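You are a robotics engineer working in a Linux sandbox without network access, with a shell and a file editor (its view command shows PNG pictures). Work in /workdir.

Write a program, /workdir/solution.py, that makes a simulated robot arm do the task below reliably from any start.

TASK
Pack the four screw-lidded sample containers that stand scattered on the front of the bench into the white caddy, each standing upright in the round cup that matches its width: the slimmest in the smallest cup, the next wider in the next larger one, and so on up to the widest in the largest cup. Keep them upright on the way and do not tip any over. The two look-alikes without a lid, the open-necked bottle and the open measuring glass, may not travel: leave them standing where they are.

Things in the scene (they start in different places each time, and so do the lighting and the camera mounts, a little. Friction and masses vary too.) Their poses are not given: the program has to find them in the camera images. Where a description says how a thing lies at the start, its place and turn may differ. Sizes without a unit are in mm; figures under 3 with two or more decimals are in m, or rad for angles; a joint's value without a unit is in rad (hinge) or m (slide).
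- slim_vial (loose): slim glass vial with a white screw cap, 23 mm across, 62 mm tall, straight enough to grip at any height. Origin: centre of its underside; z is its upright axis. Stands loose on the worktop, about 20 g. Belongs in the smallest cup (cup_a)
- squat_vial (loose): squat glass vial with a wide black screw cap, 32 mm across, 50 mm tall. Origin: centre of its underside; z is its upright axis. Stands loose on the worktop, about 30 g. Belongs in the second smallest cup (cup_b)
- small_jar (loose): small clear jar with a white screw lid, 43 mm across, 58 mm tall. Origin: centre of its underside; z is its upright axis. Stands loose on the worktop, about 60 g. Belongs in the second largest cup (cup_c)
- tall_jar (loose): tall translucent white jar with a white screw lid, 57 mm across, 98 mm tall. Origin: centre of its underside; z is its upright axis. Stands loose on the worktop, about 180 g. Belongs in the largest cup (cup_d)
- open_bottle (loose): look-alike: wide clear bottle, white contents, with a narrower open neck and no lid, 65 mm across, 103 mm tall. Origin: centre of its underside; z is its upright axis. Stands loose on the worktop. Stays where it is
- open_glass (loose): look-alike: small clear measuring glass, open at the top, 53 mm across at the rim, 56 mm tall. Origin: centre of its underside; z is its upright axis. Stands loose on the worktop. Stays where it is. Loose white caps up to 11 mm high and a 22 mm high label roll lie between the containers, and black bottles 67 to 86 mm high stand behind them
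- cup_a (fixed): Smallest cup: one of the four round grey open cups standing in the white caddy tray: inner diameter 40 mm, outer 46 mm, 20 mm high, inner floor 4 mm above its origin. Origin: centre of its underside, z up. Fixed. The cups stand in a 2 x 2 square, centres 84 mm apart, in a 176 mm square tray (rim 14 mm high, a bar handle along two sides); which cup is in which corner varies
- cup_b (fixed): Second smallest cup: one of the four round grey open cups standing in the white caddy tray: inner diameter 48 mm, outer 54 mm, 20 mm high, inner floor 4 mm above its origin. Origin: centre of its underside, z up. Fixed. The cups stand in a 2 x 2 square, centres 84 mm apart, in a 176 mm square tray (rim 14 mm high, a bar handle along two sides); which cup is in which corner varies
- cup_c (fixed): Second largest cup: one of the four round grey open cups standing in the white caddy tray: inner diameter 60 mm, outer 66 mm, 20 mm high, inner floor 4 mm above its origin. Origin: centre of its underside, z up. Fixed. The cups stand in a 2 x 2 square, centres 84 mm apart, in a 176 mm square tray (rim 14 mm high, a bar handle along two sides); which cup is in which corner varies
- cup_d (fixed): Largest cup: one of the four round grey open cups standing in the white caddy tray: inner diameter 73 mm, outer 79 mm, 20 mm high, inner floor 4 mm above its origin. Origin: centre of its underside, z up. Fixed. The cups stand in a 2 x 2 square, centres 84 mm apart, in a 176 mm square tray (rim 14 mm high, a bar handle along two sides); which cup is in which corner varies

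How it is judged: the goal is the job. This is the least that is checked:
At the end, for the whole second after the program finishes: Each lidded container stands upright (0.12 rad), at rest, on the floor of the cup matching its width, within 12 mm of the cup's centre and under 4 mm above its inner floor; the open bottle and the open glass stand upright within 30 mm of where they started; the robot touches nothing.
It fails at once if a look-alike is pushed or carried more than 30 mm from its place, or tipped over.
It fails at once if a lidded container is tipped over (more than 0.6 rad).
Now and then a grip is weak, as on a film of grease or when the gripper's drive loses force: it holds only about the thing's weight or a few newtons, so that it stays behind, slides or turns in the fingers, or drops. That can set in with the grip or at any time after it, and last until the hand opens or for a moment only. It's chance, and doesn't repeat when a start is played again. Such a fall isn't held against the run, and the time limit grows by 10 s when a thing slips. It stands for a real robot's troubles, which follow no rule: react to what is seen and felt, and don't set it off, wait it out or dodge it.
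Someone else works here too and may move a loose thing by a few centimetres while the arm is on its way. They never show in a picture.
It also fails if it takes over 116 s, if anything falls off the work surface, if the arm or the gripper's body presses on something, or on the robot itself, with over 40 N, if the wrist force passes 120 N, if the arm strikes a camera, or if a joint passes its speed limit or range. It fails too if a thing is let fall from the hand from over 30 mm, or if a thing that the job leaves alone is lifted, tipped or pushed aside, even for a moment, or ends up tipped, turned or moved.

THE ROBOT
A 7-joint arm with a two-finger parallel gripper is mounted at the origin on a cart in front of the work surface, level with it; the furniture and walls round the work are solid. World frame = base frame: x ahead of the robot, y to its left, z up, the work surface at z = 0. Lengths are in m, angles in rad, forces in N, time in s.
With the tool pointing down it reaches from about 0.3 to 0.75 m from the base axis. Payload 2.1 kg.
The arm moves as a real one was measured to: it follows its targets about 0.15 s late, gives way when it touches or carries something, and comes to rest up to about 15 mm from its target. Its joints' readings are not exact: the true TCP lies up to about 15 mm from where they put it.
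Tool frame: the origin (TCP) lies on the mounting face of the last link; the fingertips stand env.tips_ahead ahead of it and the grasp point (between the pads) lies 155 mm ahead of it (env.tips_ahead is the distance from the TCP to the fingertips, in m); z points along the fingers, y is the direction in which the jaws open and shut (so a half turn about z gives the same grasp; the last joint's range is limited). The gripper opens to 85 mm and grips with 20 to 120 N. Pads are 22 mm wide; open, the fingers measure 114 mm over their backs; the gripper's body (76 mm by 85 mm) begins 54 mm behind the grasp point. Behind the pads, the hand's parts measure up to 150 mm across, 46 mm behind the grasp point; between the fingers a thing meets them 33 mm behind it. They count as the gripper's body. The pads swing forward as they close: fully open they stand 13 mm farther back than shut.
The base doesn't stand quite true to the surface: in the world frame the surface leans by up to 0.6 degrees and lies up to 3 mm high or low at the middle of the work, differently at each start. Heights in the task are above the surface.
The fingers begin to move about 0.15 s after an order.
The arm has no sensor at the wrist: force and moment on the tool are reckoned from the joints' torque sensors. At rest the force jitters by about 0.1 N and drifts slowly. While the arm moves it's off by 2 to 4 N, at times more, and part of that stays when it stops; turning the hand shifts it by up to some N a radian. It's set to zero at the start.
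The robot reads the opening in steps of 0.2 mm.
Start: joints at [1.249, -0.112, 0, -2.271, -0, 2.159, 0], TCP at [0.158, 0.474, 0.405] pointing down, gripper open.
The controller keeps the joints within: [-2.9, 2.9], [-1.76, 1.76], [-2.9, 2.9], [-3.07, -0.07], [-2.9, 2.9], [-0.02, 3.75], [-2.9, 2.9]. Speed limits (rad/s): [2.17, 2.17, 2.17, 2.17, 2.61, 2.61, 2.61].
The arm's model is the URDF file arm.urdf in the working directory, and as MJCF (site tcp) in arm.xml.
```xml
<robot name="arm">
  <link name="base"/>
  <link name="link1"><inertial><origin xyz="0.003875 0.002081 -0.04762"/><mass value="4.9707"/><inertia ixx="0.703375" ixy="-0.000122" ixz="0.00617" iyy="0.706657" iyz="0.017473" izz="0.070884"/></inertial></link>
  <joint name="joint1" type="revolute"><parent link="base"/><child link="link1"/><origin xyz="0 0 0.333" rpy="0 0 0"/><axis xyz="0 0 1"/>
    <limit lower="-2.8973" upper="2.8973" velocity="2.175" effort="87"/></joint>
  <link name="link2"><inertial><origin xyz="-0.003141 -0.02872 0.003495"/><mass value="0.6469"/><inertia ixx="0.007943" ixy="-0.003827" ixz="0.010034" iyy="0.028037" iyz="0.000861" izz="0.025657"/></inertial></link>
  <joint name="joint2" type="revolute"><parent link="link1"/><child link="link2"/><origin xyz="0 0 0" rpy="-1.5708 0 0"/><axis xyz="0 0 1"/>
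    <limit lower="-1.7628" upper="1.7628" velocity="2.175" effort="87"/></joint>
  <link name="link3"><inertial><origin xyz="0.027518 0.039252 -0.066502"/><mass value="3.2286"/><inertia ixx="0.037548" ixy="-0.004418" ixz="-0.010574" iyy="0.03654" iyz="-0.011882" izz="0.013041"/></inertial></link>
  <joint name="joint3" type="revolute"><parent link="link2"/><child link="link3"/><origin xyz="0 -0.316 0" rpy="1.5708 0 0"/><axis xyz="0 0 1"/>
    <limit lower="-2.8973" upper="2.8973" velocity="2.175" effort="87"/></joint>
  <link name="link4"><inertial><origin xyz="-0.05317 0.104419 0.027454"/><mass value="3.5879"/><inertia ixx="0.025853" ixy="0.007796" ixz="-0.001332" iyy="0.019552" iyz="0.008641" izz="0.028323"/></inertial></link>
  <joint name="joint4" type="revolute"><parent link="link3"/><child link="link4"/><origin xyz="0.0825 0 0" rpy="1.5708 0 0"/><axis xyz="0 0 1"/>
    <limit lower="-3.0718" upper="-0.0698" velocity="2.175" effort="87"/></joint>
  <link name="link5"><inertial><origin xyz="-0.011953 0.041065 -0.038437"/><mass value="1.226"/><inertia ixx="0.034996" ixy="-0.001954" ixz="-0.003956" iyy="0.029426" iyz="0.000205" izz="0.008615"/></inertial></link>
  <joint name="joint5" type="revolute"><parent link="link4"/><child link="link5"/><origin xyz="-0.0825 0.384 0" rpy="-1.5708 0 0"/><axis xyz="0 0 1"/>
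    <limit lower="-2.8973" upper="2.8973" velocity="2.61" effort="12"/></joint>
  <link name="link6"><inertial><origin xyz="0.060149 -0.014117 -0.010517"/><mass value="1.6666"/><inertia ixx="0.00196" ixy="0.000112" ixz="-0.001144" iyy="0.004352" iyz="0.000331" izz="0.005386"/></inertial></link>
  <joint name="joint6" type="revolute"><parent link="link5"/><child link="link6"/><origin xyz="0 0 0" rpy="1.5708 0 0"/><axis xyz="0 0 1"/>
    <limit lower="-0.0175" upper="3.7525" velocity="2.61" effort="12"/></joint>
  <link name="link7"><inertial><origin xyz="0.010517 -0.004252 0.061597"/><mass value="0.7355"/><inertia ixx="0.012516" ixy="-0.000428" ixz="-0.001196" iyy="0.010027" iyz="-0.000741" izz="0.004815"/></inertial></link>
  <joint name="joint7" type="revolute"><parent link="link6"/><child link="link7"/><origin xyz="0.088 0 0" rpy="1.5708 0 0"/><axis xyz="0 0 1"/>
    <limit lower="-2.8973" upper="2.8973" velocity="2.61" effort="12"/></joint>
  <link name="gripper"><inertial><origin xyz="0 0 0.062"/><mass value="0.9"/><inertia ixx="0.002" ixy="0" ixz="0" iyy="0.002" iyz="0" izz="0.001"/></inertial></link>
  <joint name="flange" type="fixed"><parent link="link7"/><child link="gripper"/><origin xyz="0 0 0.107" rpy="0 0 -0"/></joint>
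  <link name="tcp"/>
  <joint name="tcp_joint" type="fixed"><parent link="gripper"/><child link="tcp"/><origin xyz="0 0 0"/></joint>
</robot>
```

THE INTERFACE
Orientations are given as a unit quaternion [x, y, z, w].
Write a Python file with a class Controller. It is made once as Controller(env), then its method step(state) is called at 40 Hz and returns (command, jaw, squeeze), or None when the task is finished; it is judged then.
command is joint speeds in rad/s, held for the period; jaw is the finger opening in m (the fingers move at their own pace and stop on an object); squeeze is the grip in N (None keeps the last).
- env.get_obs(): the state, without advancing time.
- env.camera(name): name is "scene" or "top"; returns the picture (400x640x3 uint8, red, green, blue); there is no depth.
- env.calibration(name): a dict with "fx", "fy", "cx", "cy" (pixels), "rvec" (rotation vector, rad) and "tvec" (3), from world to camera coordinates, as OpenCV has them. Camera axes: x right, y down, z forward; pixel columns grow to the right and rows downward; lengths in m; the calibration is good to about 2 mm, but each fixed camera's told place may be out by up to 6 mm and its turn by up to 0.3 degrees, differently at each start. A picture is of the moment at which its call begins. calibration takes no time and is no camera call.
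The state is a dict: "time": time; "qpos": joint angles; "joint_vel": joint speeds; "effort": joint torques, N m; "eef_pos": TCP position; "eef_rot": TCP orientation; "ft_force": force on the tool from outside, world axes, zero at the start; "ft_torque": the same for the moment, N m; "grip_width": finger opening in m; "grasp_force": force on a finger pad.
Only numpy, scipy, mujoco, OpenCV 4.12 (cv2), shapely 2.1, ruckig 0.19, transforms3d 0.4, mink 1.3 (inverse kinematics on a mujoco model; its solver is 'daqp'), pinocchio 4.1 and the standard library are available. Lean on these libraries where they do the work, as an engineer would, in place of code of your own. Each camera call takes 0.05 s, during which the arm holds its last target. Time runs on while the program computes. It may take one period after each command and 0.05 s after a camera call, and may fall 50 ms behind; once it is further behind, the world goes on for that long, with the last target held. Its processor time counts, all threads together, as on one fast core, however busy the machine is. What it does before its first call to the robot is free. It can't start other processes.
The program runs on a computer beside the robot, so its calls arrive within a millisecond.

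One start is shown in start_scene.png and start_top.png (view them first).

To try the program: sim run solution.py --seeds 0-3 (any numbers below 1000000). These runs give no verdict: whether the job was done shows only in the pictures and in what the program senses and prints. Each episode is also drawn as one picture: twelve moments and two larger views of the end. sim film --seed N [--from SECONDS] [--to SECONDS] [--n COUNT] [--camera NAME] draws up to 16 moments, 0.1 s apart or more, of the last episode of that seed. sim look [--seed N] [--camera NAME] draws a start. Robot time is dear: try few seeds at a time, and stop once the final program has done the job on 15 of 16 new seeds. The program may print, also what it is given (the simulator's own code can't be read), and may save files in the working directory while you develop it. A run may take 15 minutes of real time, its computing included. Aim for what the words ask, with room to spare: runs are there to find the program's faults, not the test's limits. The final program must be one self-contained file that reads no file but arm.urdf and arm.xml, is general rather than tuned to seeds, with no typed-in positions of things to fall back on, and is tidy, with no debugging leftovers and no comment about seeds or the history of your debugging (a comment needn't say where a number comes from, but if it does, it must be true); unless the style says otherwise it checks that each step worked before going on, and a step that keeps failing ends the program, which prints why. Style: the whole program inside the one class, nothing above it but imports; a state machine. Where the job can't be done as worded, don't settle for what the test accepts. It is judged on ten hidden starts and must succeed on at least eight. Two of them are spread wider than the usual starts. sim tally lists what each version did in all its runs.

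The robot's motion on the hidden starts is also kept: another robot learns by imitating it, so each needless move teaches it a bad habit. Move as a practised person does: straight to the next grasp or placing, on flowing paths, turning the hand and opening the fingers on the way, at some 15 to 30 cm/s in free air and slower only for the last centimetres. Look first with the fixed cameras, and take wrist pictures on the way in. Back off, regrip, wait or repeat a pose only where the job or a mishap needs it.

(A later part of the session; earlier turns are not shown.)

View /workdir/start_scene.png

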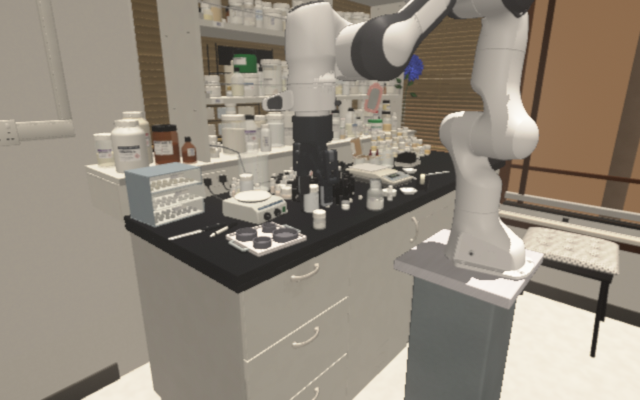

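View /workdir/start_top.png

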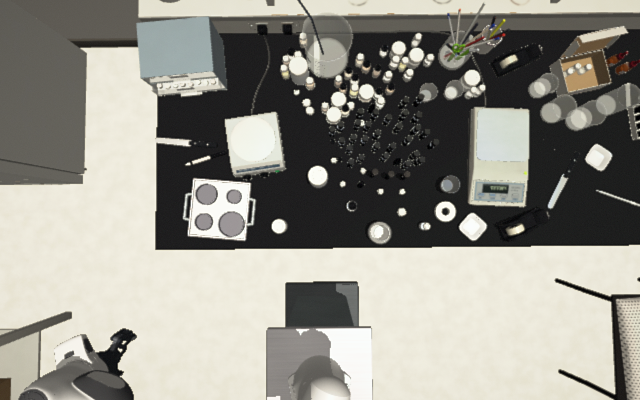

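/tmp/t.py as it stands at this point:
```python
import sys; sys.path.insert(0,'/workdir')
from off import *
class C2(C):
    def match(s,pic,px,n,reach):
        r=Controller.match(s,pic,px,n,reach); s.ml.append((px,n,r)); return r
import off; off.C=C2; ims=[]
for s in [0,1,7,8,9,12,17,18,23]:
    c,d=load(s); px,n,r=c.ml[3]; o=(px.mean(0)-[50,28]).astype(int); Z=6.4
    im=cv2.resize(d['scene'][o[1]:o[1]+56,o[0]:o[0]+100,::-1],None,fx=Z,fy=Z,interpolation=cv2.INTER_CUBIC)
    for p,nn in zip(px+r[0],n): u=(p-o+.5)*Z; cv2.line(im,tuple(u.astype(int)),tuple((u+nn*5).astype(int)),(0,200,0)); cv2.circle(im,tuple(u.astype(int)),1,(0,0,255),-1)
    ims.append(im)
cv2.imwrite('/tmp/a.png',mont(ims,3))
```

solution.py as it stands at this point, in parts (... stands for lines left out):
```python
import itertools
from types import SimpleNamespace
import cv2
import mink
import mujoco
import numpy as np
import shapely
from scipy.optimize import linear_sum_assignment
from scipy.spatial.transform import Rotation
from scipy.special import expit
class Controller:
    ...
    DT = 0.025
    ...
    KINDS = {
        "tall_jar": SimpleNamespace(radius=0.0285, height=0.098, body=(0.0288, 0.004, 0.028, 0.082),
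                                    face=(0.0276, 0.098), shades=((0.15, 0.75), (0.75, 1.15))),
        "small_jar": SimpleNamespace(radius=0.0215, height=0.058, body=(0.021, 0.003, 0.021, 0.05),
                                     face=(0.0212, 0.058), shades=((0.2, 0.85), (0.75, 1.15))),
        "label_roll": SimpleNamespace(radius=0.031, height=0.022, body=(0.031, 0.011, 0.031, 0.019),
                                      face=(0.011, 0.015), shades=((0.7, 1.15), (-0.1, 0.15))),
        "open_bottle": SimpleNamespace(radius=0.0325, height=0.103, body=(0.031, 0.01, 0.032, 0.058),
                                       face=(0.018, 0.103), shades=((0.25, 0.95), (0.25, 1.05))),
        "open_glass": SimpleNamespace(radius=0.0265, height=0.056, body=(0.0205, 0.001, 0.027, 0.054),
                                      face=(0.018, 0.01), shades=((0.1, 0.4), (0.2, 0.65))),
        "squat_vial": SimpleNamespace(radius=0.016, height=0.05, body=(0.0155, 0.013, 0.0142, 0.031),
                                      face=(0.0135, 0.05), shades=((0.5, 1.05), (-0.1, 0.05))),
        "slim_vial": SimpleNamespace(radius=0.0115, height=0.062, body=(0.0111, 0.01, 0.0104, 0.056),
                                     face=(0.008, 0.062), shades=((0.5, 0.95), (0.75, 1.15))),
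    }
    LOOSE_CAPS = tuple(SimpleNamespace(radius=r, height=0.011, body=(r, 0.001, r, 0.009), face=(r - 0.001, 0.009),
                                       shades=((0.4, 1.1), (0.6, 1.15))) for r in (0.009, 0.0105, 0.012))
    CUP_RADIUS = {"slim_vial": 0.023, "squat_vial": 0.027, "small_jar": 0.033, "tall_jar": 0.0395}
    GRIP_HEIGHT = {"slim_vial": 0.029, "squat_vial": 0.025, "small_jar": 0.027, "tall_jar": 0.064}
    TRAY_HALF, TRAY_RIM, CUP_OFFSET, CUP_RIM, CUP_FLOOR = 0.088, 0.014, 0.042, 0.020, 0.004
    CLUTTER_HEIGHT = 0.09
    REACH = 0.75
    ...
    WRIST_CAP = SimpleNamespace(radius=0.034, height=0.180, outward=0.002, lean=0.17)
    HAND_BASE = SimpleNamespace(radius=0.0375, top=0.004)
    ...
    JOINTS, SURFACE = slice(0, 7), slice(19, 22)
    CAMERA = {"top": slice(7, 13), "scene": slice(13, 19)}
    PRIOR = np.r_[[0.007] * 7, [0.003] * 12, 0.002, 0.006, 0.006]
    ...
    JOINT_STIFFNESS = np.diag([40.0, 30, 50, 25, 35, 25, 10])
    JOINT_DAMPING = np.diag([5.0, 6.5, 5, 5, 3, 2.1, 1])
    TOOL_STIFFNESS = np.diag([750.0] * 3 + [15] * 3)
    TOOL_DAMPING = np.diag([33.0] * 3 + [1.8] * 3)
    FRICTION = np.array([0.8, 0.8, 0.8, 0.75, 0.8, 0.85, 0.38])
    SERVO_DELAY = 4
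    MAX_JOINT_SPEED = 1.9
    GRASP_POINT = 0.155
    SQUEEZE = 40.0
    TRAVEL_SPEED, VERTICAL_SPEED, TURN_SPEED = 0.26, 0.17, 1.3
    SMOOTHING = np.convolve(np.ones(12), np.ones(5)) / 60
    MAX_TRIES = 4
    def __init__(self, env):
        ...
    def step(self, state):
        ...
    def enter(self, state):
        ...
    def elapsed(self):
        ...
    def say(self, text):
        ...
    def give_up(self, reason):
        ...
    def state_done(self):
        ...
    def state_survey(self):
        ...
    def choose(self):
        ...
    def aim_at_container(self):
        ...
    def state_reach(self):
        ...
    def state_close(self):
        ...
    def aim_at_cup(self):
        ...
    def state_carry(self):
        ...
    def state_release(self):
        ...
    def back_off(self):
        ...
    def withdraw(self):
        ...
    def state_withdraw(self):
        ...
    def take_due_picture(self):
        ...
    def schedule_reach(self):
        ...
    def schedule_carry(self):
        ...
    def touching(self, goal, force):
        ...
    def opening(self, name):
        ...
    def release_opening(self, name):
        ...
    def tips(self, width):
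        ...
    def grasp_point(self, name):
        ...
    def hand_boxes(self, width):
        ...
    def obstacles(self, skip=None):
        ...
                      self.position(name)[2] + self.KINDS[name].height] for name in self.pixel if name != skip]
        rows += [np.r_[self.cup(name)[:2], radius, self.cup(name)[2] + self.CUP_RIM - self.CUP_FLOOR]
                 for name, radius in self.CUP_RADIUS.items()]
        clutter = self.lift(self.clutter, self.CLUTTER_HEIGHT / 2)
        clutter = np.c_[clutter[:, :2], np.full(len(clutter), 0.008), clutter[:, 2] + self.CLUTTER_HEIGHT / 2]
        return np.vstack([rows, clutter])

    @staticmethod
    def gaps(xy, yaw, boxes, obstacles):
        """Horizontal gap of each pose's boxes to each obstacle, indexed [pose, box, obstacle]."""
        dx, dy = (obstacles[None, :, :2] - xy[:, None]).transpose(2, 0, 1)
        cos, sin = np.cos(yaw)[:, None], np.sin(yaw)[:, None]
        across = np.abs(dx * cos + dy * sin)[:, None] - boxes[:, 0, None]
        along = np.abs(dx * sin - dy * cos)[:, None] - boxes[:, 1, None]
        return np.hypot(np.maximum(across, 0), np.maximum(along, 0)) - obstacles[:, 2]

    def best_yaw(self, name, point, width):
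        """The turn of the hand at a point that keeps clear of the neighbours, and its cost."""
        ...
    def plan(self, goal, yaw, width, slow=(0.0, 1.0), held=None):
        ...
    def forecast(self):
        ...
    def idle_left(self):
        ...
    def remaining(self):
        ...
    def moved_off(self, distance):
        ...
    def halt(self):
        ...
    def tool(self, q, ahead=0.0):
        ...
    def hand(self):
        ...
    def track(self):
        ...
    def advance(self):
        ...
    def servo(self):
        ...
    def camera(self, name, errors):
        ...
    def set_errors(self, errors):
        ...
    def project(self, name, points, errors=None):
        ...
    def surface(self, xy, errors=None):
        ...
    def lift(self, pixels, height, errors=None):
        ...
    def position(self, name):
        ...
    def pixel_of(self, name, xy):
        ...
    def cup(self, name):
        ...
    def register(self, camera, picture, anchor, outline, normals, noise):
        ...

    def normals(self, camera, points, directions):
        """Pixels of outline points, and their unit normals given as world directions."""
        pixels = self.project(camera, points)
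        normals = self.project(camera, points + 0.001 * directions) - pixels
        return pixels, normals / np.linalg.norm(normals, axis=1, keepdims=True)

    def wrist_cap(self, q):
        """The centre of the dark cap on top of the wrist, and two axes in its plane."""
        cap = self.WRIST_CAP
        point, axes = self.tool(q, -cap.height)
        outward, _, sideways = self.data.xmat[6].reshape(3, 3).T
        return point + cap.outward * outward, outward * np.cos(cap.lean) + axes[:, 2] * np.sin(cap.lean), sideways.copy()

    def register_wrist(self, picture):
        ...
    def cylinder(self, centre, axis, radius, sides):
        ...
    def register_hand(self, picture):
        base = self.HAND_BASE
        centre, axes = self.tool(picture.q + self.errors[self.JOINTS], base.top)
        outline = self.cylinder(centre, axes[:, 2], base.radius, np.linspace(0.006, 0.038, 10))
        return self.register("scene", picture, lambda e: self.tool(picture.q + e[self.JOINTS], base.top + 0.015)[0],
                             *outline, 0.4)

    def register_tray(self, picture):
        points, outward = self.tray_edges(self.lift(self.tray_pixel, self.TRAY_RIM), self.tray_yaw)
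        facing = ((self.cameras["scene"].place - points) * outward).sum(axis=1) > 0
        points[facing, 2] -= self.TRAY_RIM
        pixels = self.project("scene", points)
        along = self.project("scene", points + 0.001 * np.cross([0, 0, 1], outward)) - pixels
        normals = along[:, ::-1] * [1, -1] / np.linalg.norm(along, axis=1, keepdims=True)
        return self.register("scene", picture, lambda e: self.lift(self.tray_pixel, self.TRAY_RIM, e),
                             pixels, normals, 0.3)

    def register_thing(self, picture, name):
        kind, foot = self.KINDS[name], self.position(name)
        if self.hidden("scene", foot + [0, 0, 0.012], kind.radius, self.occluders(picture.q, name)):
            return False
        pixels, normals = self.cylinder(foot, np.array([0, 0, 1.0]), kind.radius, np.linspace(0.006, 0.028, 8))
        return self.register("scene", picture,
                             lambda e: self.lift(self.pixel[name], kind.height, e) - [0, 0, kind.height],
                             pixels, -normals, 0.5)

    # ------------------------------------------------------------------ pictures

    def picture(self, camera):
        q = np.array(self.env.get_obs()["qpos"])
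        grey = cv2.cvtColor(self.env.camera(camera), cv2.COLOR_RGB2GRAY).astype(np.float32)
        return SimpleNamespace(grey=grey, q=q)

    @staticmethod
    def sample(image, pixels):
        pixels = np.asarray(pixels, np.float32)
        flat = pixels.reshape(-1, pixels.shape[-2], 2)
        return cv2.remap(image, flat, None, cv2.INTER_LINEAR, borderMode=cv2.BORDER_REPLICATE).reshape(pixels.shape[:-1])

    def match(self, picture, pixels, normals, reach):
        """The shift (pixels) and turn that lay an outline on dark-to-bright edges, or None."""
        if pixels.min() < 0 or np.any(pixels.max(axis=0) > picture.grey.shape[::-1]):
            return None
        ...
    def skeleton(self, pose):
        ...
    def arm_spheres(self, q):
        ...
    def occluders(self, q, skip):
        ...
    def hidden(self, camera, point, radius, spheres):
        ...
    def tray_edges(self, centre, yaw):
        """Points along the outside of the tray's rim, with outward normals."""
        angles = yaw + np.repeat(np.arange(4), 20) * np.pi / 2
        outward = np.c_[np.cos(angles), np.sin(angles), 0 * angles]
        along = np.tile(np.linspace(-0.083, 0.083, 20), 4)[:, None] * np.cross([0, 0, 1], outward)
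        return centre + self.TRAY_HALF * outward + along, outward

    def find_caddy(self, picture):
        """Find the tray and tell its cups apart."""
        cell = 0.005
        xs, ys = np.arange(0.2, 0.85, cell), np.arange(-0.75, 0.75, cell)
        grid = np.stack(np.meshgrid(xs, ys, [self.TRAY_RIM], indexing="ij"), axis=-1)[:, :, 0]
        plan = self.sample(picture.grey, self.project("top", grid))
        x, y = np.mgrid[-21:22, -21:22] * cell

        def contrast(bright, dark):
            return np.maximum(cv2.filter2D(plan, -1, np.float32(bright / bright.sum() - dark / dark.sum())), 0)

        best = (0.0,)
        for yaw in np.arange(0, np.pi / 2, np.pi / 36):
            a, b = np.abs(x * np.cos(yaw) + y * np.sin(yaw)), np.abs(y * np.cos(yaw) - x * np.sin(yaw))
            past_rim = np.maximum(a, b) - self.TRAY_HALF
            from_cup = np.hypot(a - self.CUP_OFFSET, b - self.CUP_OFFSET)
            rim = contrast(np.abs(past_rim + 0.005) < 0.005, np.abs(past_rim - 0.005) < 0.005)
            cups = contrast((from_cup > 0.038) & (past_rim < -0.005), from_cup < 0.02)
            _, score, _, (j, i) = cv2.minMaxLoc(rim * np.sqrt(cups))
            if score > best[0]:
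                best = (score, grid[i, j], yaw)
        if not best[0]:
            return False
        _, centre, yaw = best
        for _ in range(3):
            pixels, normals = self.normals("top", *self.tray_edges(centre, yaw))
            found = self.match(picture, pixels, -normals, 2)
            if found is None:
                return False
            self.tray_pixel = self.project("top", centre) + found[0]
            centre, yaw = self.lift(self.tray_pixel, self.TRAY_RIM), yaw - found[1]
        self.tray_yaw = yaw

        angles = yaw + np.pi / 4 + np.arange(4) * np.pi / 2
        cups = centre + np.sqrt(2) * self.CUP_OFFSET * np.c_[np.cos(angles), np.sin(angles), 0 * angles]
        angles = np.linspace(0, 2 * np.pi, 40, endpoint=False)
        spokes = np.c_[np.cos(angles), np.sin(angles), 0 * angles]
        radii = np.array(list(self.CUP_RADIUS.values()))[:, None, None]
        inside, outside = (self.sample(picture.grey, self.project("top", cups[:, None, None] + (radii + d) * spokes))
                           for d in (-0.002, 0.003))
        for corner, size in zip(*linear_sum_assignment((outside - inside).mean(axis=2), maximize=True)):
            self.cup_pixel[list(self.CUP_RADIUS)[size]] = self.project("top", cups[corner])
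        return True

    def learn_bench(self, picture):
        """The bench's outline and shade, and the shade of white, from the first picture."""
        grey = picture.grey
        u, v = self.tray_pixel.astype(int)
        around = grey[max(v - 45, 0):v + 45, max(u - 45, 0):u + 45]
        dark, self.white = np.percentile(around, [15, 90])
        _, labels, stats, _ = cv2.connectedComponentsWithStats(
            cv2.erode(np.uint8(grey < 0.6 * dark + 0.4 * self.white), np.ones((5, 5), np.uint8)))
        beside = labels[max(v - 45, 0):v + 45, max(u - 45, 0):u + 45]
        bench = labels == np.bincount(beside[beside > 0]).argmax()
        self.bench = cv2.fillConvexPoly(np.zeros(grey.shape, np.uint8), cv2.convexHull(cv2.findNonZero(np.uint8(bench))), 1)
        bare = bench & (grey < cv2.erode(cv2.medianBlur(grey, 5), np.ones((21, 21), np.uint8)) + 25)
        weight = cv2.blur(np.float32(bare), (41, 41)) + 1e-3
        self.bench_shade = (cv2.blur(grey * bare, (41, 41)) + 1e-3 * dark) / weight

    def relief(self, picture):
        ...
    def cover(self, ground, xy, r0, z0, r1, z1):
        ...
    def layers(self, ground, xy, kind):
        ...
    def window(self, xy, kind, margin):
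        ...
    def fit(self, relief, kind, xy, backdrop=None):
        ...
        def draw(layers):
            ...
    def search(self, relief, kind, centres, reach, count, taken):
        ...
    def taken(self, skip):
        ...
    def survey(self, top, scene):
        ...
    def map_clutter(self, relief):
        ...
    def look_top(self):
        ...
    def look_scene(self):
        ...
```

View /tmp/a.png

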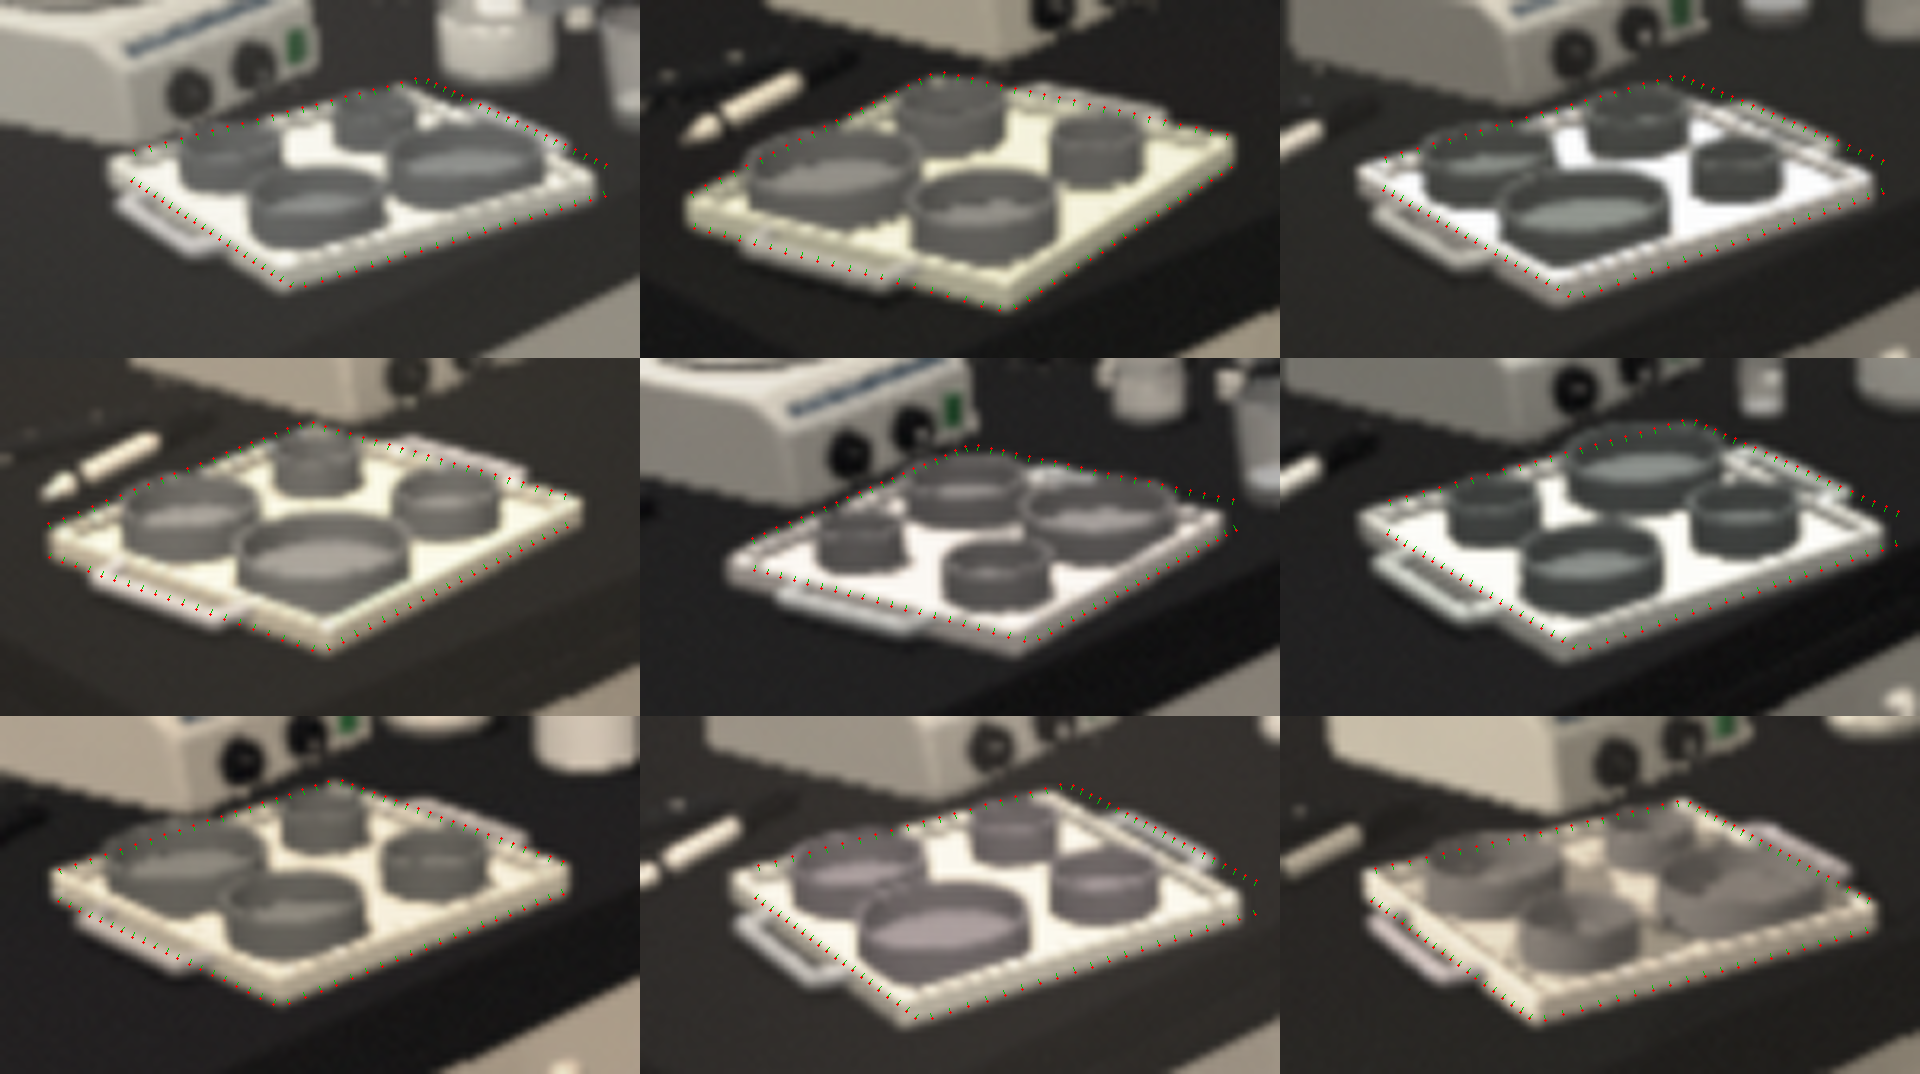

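```bash
cd /workdir; python - <<'E'
s=open('solution.py').read()
a=s.index("    def register_tray"); b=s.index("    def register_thing")
s=s[:a]+'''    def register_tray(self, picture):
        """Tie the scene camera to the top one by the tray's silhouette near its corners, clear of the handles."""
        angles = self.tray_yaw + np.pi / 4 + np.arange(4) * np.pi / 2
        rim = self.lift(self.tray_pixel, self.TRAY_RIM) + np.sqrt(2) * self.TRAY_HALF * self.spokes(angles)
        corners = self.project("scene", np.vstack([rim, rim - [0, 0, self.TRAY_RIM]]))
        hull = cv2.convexHull(np.float32(corners))[:, 0]
        pixels, normals = [], []
        for a, b in zip(hull, np.roll(hull, -1, axis=0)):
            length = np.linalg.norm(b - a)
            shares = np.linspace(0.25, 0.75, 5) if length < 10 else np.r_[0.03:0.2:5j, 0.8:0.97:5j]
            pixels += [a + share * (b - a) for share in shares]
            normals += [np.array([a[1] - b[1], b[0] - a[0]]) / length] * len(shares)
        pixels, normals = np.array(pixels), np.array(normals)
        bench = np.median(self.sample(picture.grey, pixels - 8 * normals))
        silhouette = SimpleNamespace(grey=np.minimum(picture.grey, bench + 100))
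        return self.register("scene", silhouette, lambda e: self.lift(self.tray_pixel, self.TRAY_RIM, e),
                             pixels, normals, 0.3)

'''+s[b:]
s=s.replace('''    def wrist_cap(self, q):''','''    @staticmethod
    def spokes(angles):
        return np.c_[np.cos(angles), np.sin(angles), np.zeros(len(angles))]

    def wrist_cap(self, q):''')
s=s.replace('''        angles = yaw + np.repeat(np.arange(4), 20) * np.pi / 2
        outward = np.c_[np.cos(angles), np.sin(angles), 0 * angles]
''','''        outward = self.spokes(yaw + np.repeat(np.arange(4), 20) * np.pi / 2)
''')
s=s.replace('''        angles = yaw + np.pi / 4 + np.arange(4) * np.pi / 2
        cups = centre + np.sqrt(2) * self.CUP_OFFSET * np.c_[np.cos(angles), np.sin(angles), 0 * angles]
        angles = np.linspace(0, 2 * np.pi, 40, endpoint=False)
        spokes = np.c_[np.cos(angles), np.sin(angles), 0 * angles]
''','''        cups = centre + np.sqrt(2) * self.CUP_OFFSET * self.spokes(yaw + np.pi / 4 + np.arange(4) * np.pi / 2)
        spokes = self.spokes(np.linspace(0, 2 * np.pi, 40, endpoint=False))
''')
s=s.replace("        bench = labels == np.bincount(beside[beside > 0]).argmax()\n","""        within_reach = np.hypot(*self.lift(np.mgrid[:grey.shape[1], :grey.shape[0]].T, 0.0).T[:2]).T < self.REACH + 0.15
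        bench = (labels == np.bincount(beside[beside > 0]).argmax()) & within_reach
""")
s=s.replace("shades=((0.25, 0.95), (0.25, 1.05))","shades=((0.25, 0.85), (0.25, 1.0))")
open('solution.py','w').write(s)
E
python /tmp/t.py; cp /tmp/a.png /tmp/c.png; python off.py 0 24 | cut -c1-200
```

View /tmp/c.png

```text
0 [] 0.24 tall_ja 0.06 0.21 | small_j 0.04 0.20 | label_r 0.09 0.22 | open_bo 0.17 0.29 | open_gl 0.14 0.74 | squat_v 0.25 0.54 | slim_vi 0.09 0.19
       (50, 7, array([ 3.43, -0.36])) (32, 10, array([3.22, 0.06])) (28, 2, array([-0.14,  0.12]))
1 [] 0.22 tall_ja 0.04 0.19 | small_j 0.06 0.25 | label_r 0.07 0.23 | open_bo 0.13 0.14 | open_gl 0.14 0.78 | squat_v 0.11 0.50 | slim_vi 0.11 0.18
       (50, 8, array([ 0.27, -0.25])) (32, 10, array([1.49, 2.39])) (28, 3, array([-0.71,  0.6 ])) (28, 2, array([ 0.08, -0.34]))
2 [] 0.23 tall_ja 0.05 0.19 | small_j 0.06 0.29 | label_r 0.07 0.23 | open_bo 0.13 0.41 | open_gl 0.12 0.75 | squat_v 0.22 0.60 | slim_vi 0.11 0.16
       (50, 8, array([0.97, 1.94])) (32, 10, array([1.33, 1.53])) (28, 3, array([-0.38,  1.45])) (28, 2, array([-0.05,  0.32])) (28, 2, array([ 0.13, -0.31]))
3 [] 0.23 tall_ja 0.05 0.19 | small_j 0.05 0.22 | label_r 0.07 0.23 | open_bo 0.19 0.36 | open_gl 0.13 0.78 | squat_v 0.30 0.55 | slim_vi 0.09 0.18
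       (50, 7, array([-2.28,  0.16])) (32, 10, array([ 2.06, -0.4 ])) (28, 2, array([ 0.11, -0.05]))
4 [] 0.23 tall_ja 0.04 0.13 | small_j 0.05 0.31 | label_r 0.07 0.21 | open_bo 0.10 0.36 | open_gl 0.13 0.80 | squat_v 0.17 0.57 | slim_vi 0.11 0.19
       (50, 7, array([-1.25, -1.93])) (32, 10, array([2.31, 0.56])) (28, 3, array([-0.32, -0.7 ]))
5 [] 0.22 tall_ja 0.06 0.17 | small_j 0.06 0.28 | label_r 0.09 0.22 | open_bo 0.15 0.31 | open_gl 0.14 0.79 | squat_v 0.15 0.58 | slim_vi 0.10 0.19
       (50, 8, array([-1.92, -1.6 ])) (32, 10, array([0.44, 0.73])) (28, 2, array([-0.47,  0.57])) (28, 2, array([ 0.1 , -0.96]))
6 [] 0.23 tall_ja 0.04 0.21 | small_j 0.05 0.23 | label_r 0.09 0.22 | open_bo 0.19 0.34 | open_gl 0.14 0.32 | squat_v 0.18 0.59 | slim_vi 0.10 0.19
       (50, 8, array([-2.44, -2.52])) (32, 10, array([1.44, 0.09])) (28, 3, array([0.17, 0.16])) (28, 2, array([-0.05,  0.09]))
7 [] 0.23 tall_ja 0.05 0.18 | small_j 0.05 0.23 | label_r 0.08 0.24 | open_bo 0.13 0.21 | open_gl 0.13 0.14 | squat_v 0.15 0.57 | slim_vi 0.12 0.20
       (50, 8, array([1.16, 0.02])) (32, 10, array([2.64, 1.76])) (28, 3, array([0.2 , 1.28])) (28, 2, array([ 0.36, -0.96]))
8 [] 0.23 tall_ja 0.05 0.20 | small_j 0.05 0.24 | label_r 0.07 0.25 | open_bo 0.17 0.48 | open_gl 0.15 0.78 | squat_v 0.15 0.47 | slim_vi 0.09 0.19
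       (50, 8, array([-1.48, -1.88])) (32, 10, array([ 1.66, -0.27])) (28, 3, array([ 0.39, -0.84]))
9 [] 0.22 tall_ja 0.04 0.19 | small_j 0.05 0.22 | label_r 0.07 0.26 | open_bo 0.17 0.26 | open_gl 0.14 0.26 | squat_v 0.24 0.58 | slim_vi 0.12 0.19
       (50, 7, array([2.47, 1.13])) (32, 10, array([ 2.07, -0.74])) (28, 2, array([0.27, 0.09])) (28, 2, array([-0.63, -0.61])) (28, 2, array([ 0.08, -0.08]))
10 [] 0.22 tall_ja 0.04 0.19 | small_j 0.06 0.21 | label_r 0.07 0.23 | open_bo 0.13 0.34 | open_gl 0.11 0.80 | squat_v 0.19 0.54 | slim_vi 0.11 0.18
       (50, 7, array([ 0.68, -1.54])) (32, 10, array([1.74, 0.74])) (28, 3, array([0.59, 0.47])) (28, 2, array([ 0.08, -0.19]))
11 [] 0.22 tall_ja 0.04 0.16 | small_j 0.05 0.22 | label_r 0.08 0.24 | open_bo 0.11 0.19 | open_gl 0.17 0.80 | squat_v 0.11 0.56 | slim_vi 0.10 0.19
       (50, 7, array([-1.62,  1.17])) (32, 10, array([ 3.41, -0.61])) (28, 2, array([-0.02, -0.04])) (28, 2, array([ 0.14, -0.54])) (28, 2, array([-0.13, -1.02]))
12 [] 0.22 tall_ja 0.05 0.16 | small_j 0.05 0.32 | label_r 0.07 0.22 | open_bo 0.09 0.45 | open_gl 0.14 0.77 | squat_v 0.31 0.55 | slim_vi 0.09 0.19
       (50, 8, array([ 1.87, -0.95])) (32, 10, array([1.95, 0.5 ])) (28, 2, array([-0.03, -1.1 ]))
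13 [] 0.23 tall_ja 0.04 0.19 | small_j 0.05 0.27 | label_r 0.08 0.24 | open_bo 0.12 0.18 | open_gl 0.13 0.77 | squat_v 0.36 0.59 | slim_vi 0.13 0.19
       (50, 8, array([ 2.54, -1.31])) (32, 10, array([ 2.31, -0.36])) (28, 3, array([0.44, 0.  ])) (28, 2, array([-0.13, -1.03]))
14 [] 0.23 tall_ja 0.06 0.19 | small_j 0.05 0.24 | label_r 0.07 0.25 | open_bo 0.17 0.33 | open_gl 0.13 0.22 | squat_v 0.13 0.50 | slim_vi 0.10 0.20
       (50, 7, array([-0.66,  0.06])) (32, 10, array([1.81, 0.54])) (28, 2, array([ 0.07, -0.2 ])) (28, 2, array([-0.02, -0.3 ]))
15 [] 0.22 tall_ja 0.05 0.17 | small_j 0.06 0.23 | label_r 0.09 0.22 | open_bo 0.14 0.42 | open_gl 0.18 0.80 | squat_v 0.18 0.56 | slim_vi 0.12 0.19
       (50, 8, array([2.68, 0.6 ])) (32, 10, array([4.01, 1.34])) (28, 3, array([-0.21,  1.72])) (28, 2, array([-0.17, -0.27])) (28, 2, array([-0.03, -0.18]))
16 [] 0.22 tall_ja 0.05 0.19 | small_j 0.05 0.22 | label_r 0.06 0.26 | open_bo 0.16 0.42 | open_gl 0.15 0.79 | squat_v 0.15 0.55 | slim_vi 0.11 0.21
       (50, 7, array([-2.46,  1.17])) (32, 10, array([2.64, 2.07])) (28, 3, array([0.09, 0.35]))
17 [] 0.22 tall_ja 0.05 0.18 | small_j 0.07 0.23 | label_r 0.10 0.22 | open_bo 0.19 0.35 | open_gl 0.14 0.17 | squat_v 0.14 0.57 | slim_vi 0.13 0.20
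       (50, 8, array([-2.85, -2.04])) (32, 10, array([0.46, 1.42]))
18 [] 0.23 tall_ja 0.05 0.19 | small_j 0.06 0.21 | label_r 0.08 0.23 | open_bo 0.15 0.42 | open_gl 0.15 0.76 | squat_v 0.18 0.55 | slim_vi 0.08 0.19
       (50, 8, array([ 2.78, -0.37])) (32, 10, array([2.55, 2.2 ])) (28, 3, array([0.18, 0.68])) (28, 2, array([ 0.17, -0.54]))
19 [] 0.24 tall_ja 0.05 0.18 | small_j 0.06 0.24 | label_r 0.08 0.29 | open_bo 0.21 0.24 | open_gl 0.13 0.22 | squat_v 0.23 0.60 | slim_vi 0.14 0.19
       (50, 8, array([1.65, 0.08])) (32, 10, array([0.42, 0.59])) (28, 3, array([0.24, 0.15])) (28, 2, array([-0.15, -0.34]))
20 [] 0.24 tall_ja 0.06 0.20 | small_j 0.09 0.29 | label_r 0.09 0.32 | open_bo 0.16 0.25 | open_gl 0.19 0.75 | squat_v 0.40 0.53 | slim_vi 0.12 0.22
       (50, 7, array([-0.33, -0.99])) (32, 10, array([ 5.34, -1.09])) (28, 3, array([ 0.5 , -0.78])) (28, 2, array([ 0.12, -0.82]))
21 [] 0.24 tall_ja 0.04 0.19 | small_j 0.06 0.26 | label_r 0.06 0.24 | open_bo 0.16 0.44 | open_gl 0.14 0.78 | squat_v 0.15 0.56 | slim_vi 0.10 0.19
       (50, 8, array([ 2.68, -2.56])) (32, 10, array([ 1.92, -0.86])) (28, 3, array([-0.54, -0.07])) (28, 2, array([0.67, 0.09]))
22 [] 0.24 tall_ja 0.05 0.19 | small_j 0.05 0.32 | label_r 0.06 0.22 | open_bo 0.11 0.35 | open_gl 0.13 0.79 | squat_v 0.27 0.57 | slim_vi 0.13 0.18
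       (50, 7, array([0.59, 2.55])) (32, 10, array([3.19, 0.45])) (28, 3, array([-0.04,  0.03])) (28, 2, array([ 0.24, -1.2 ])) (28, 2, array([0.3, 0.2]))
23 [] 0.23 tall_ja 0.04 0.18 | small_j 0.06 0.29 | label_r 0.08 0.24 | open_bo 0.16 0.32 | open_gl 0.16 0.79 | squat_v 0.13 0.56 | slim_vi 0.09 0.16
       (50, 8, array([0.78, 0.28])) (32, 10, array([3.96, 0.19])) (28, 3, array([-0.24, -0.88]))
```

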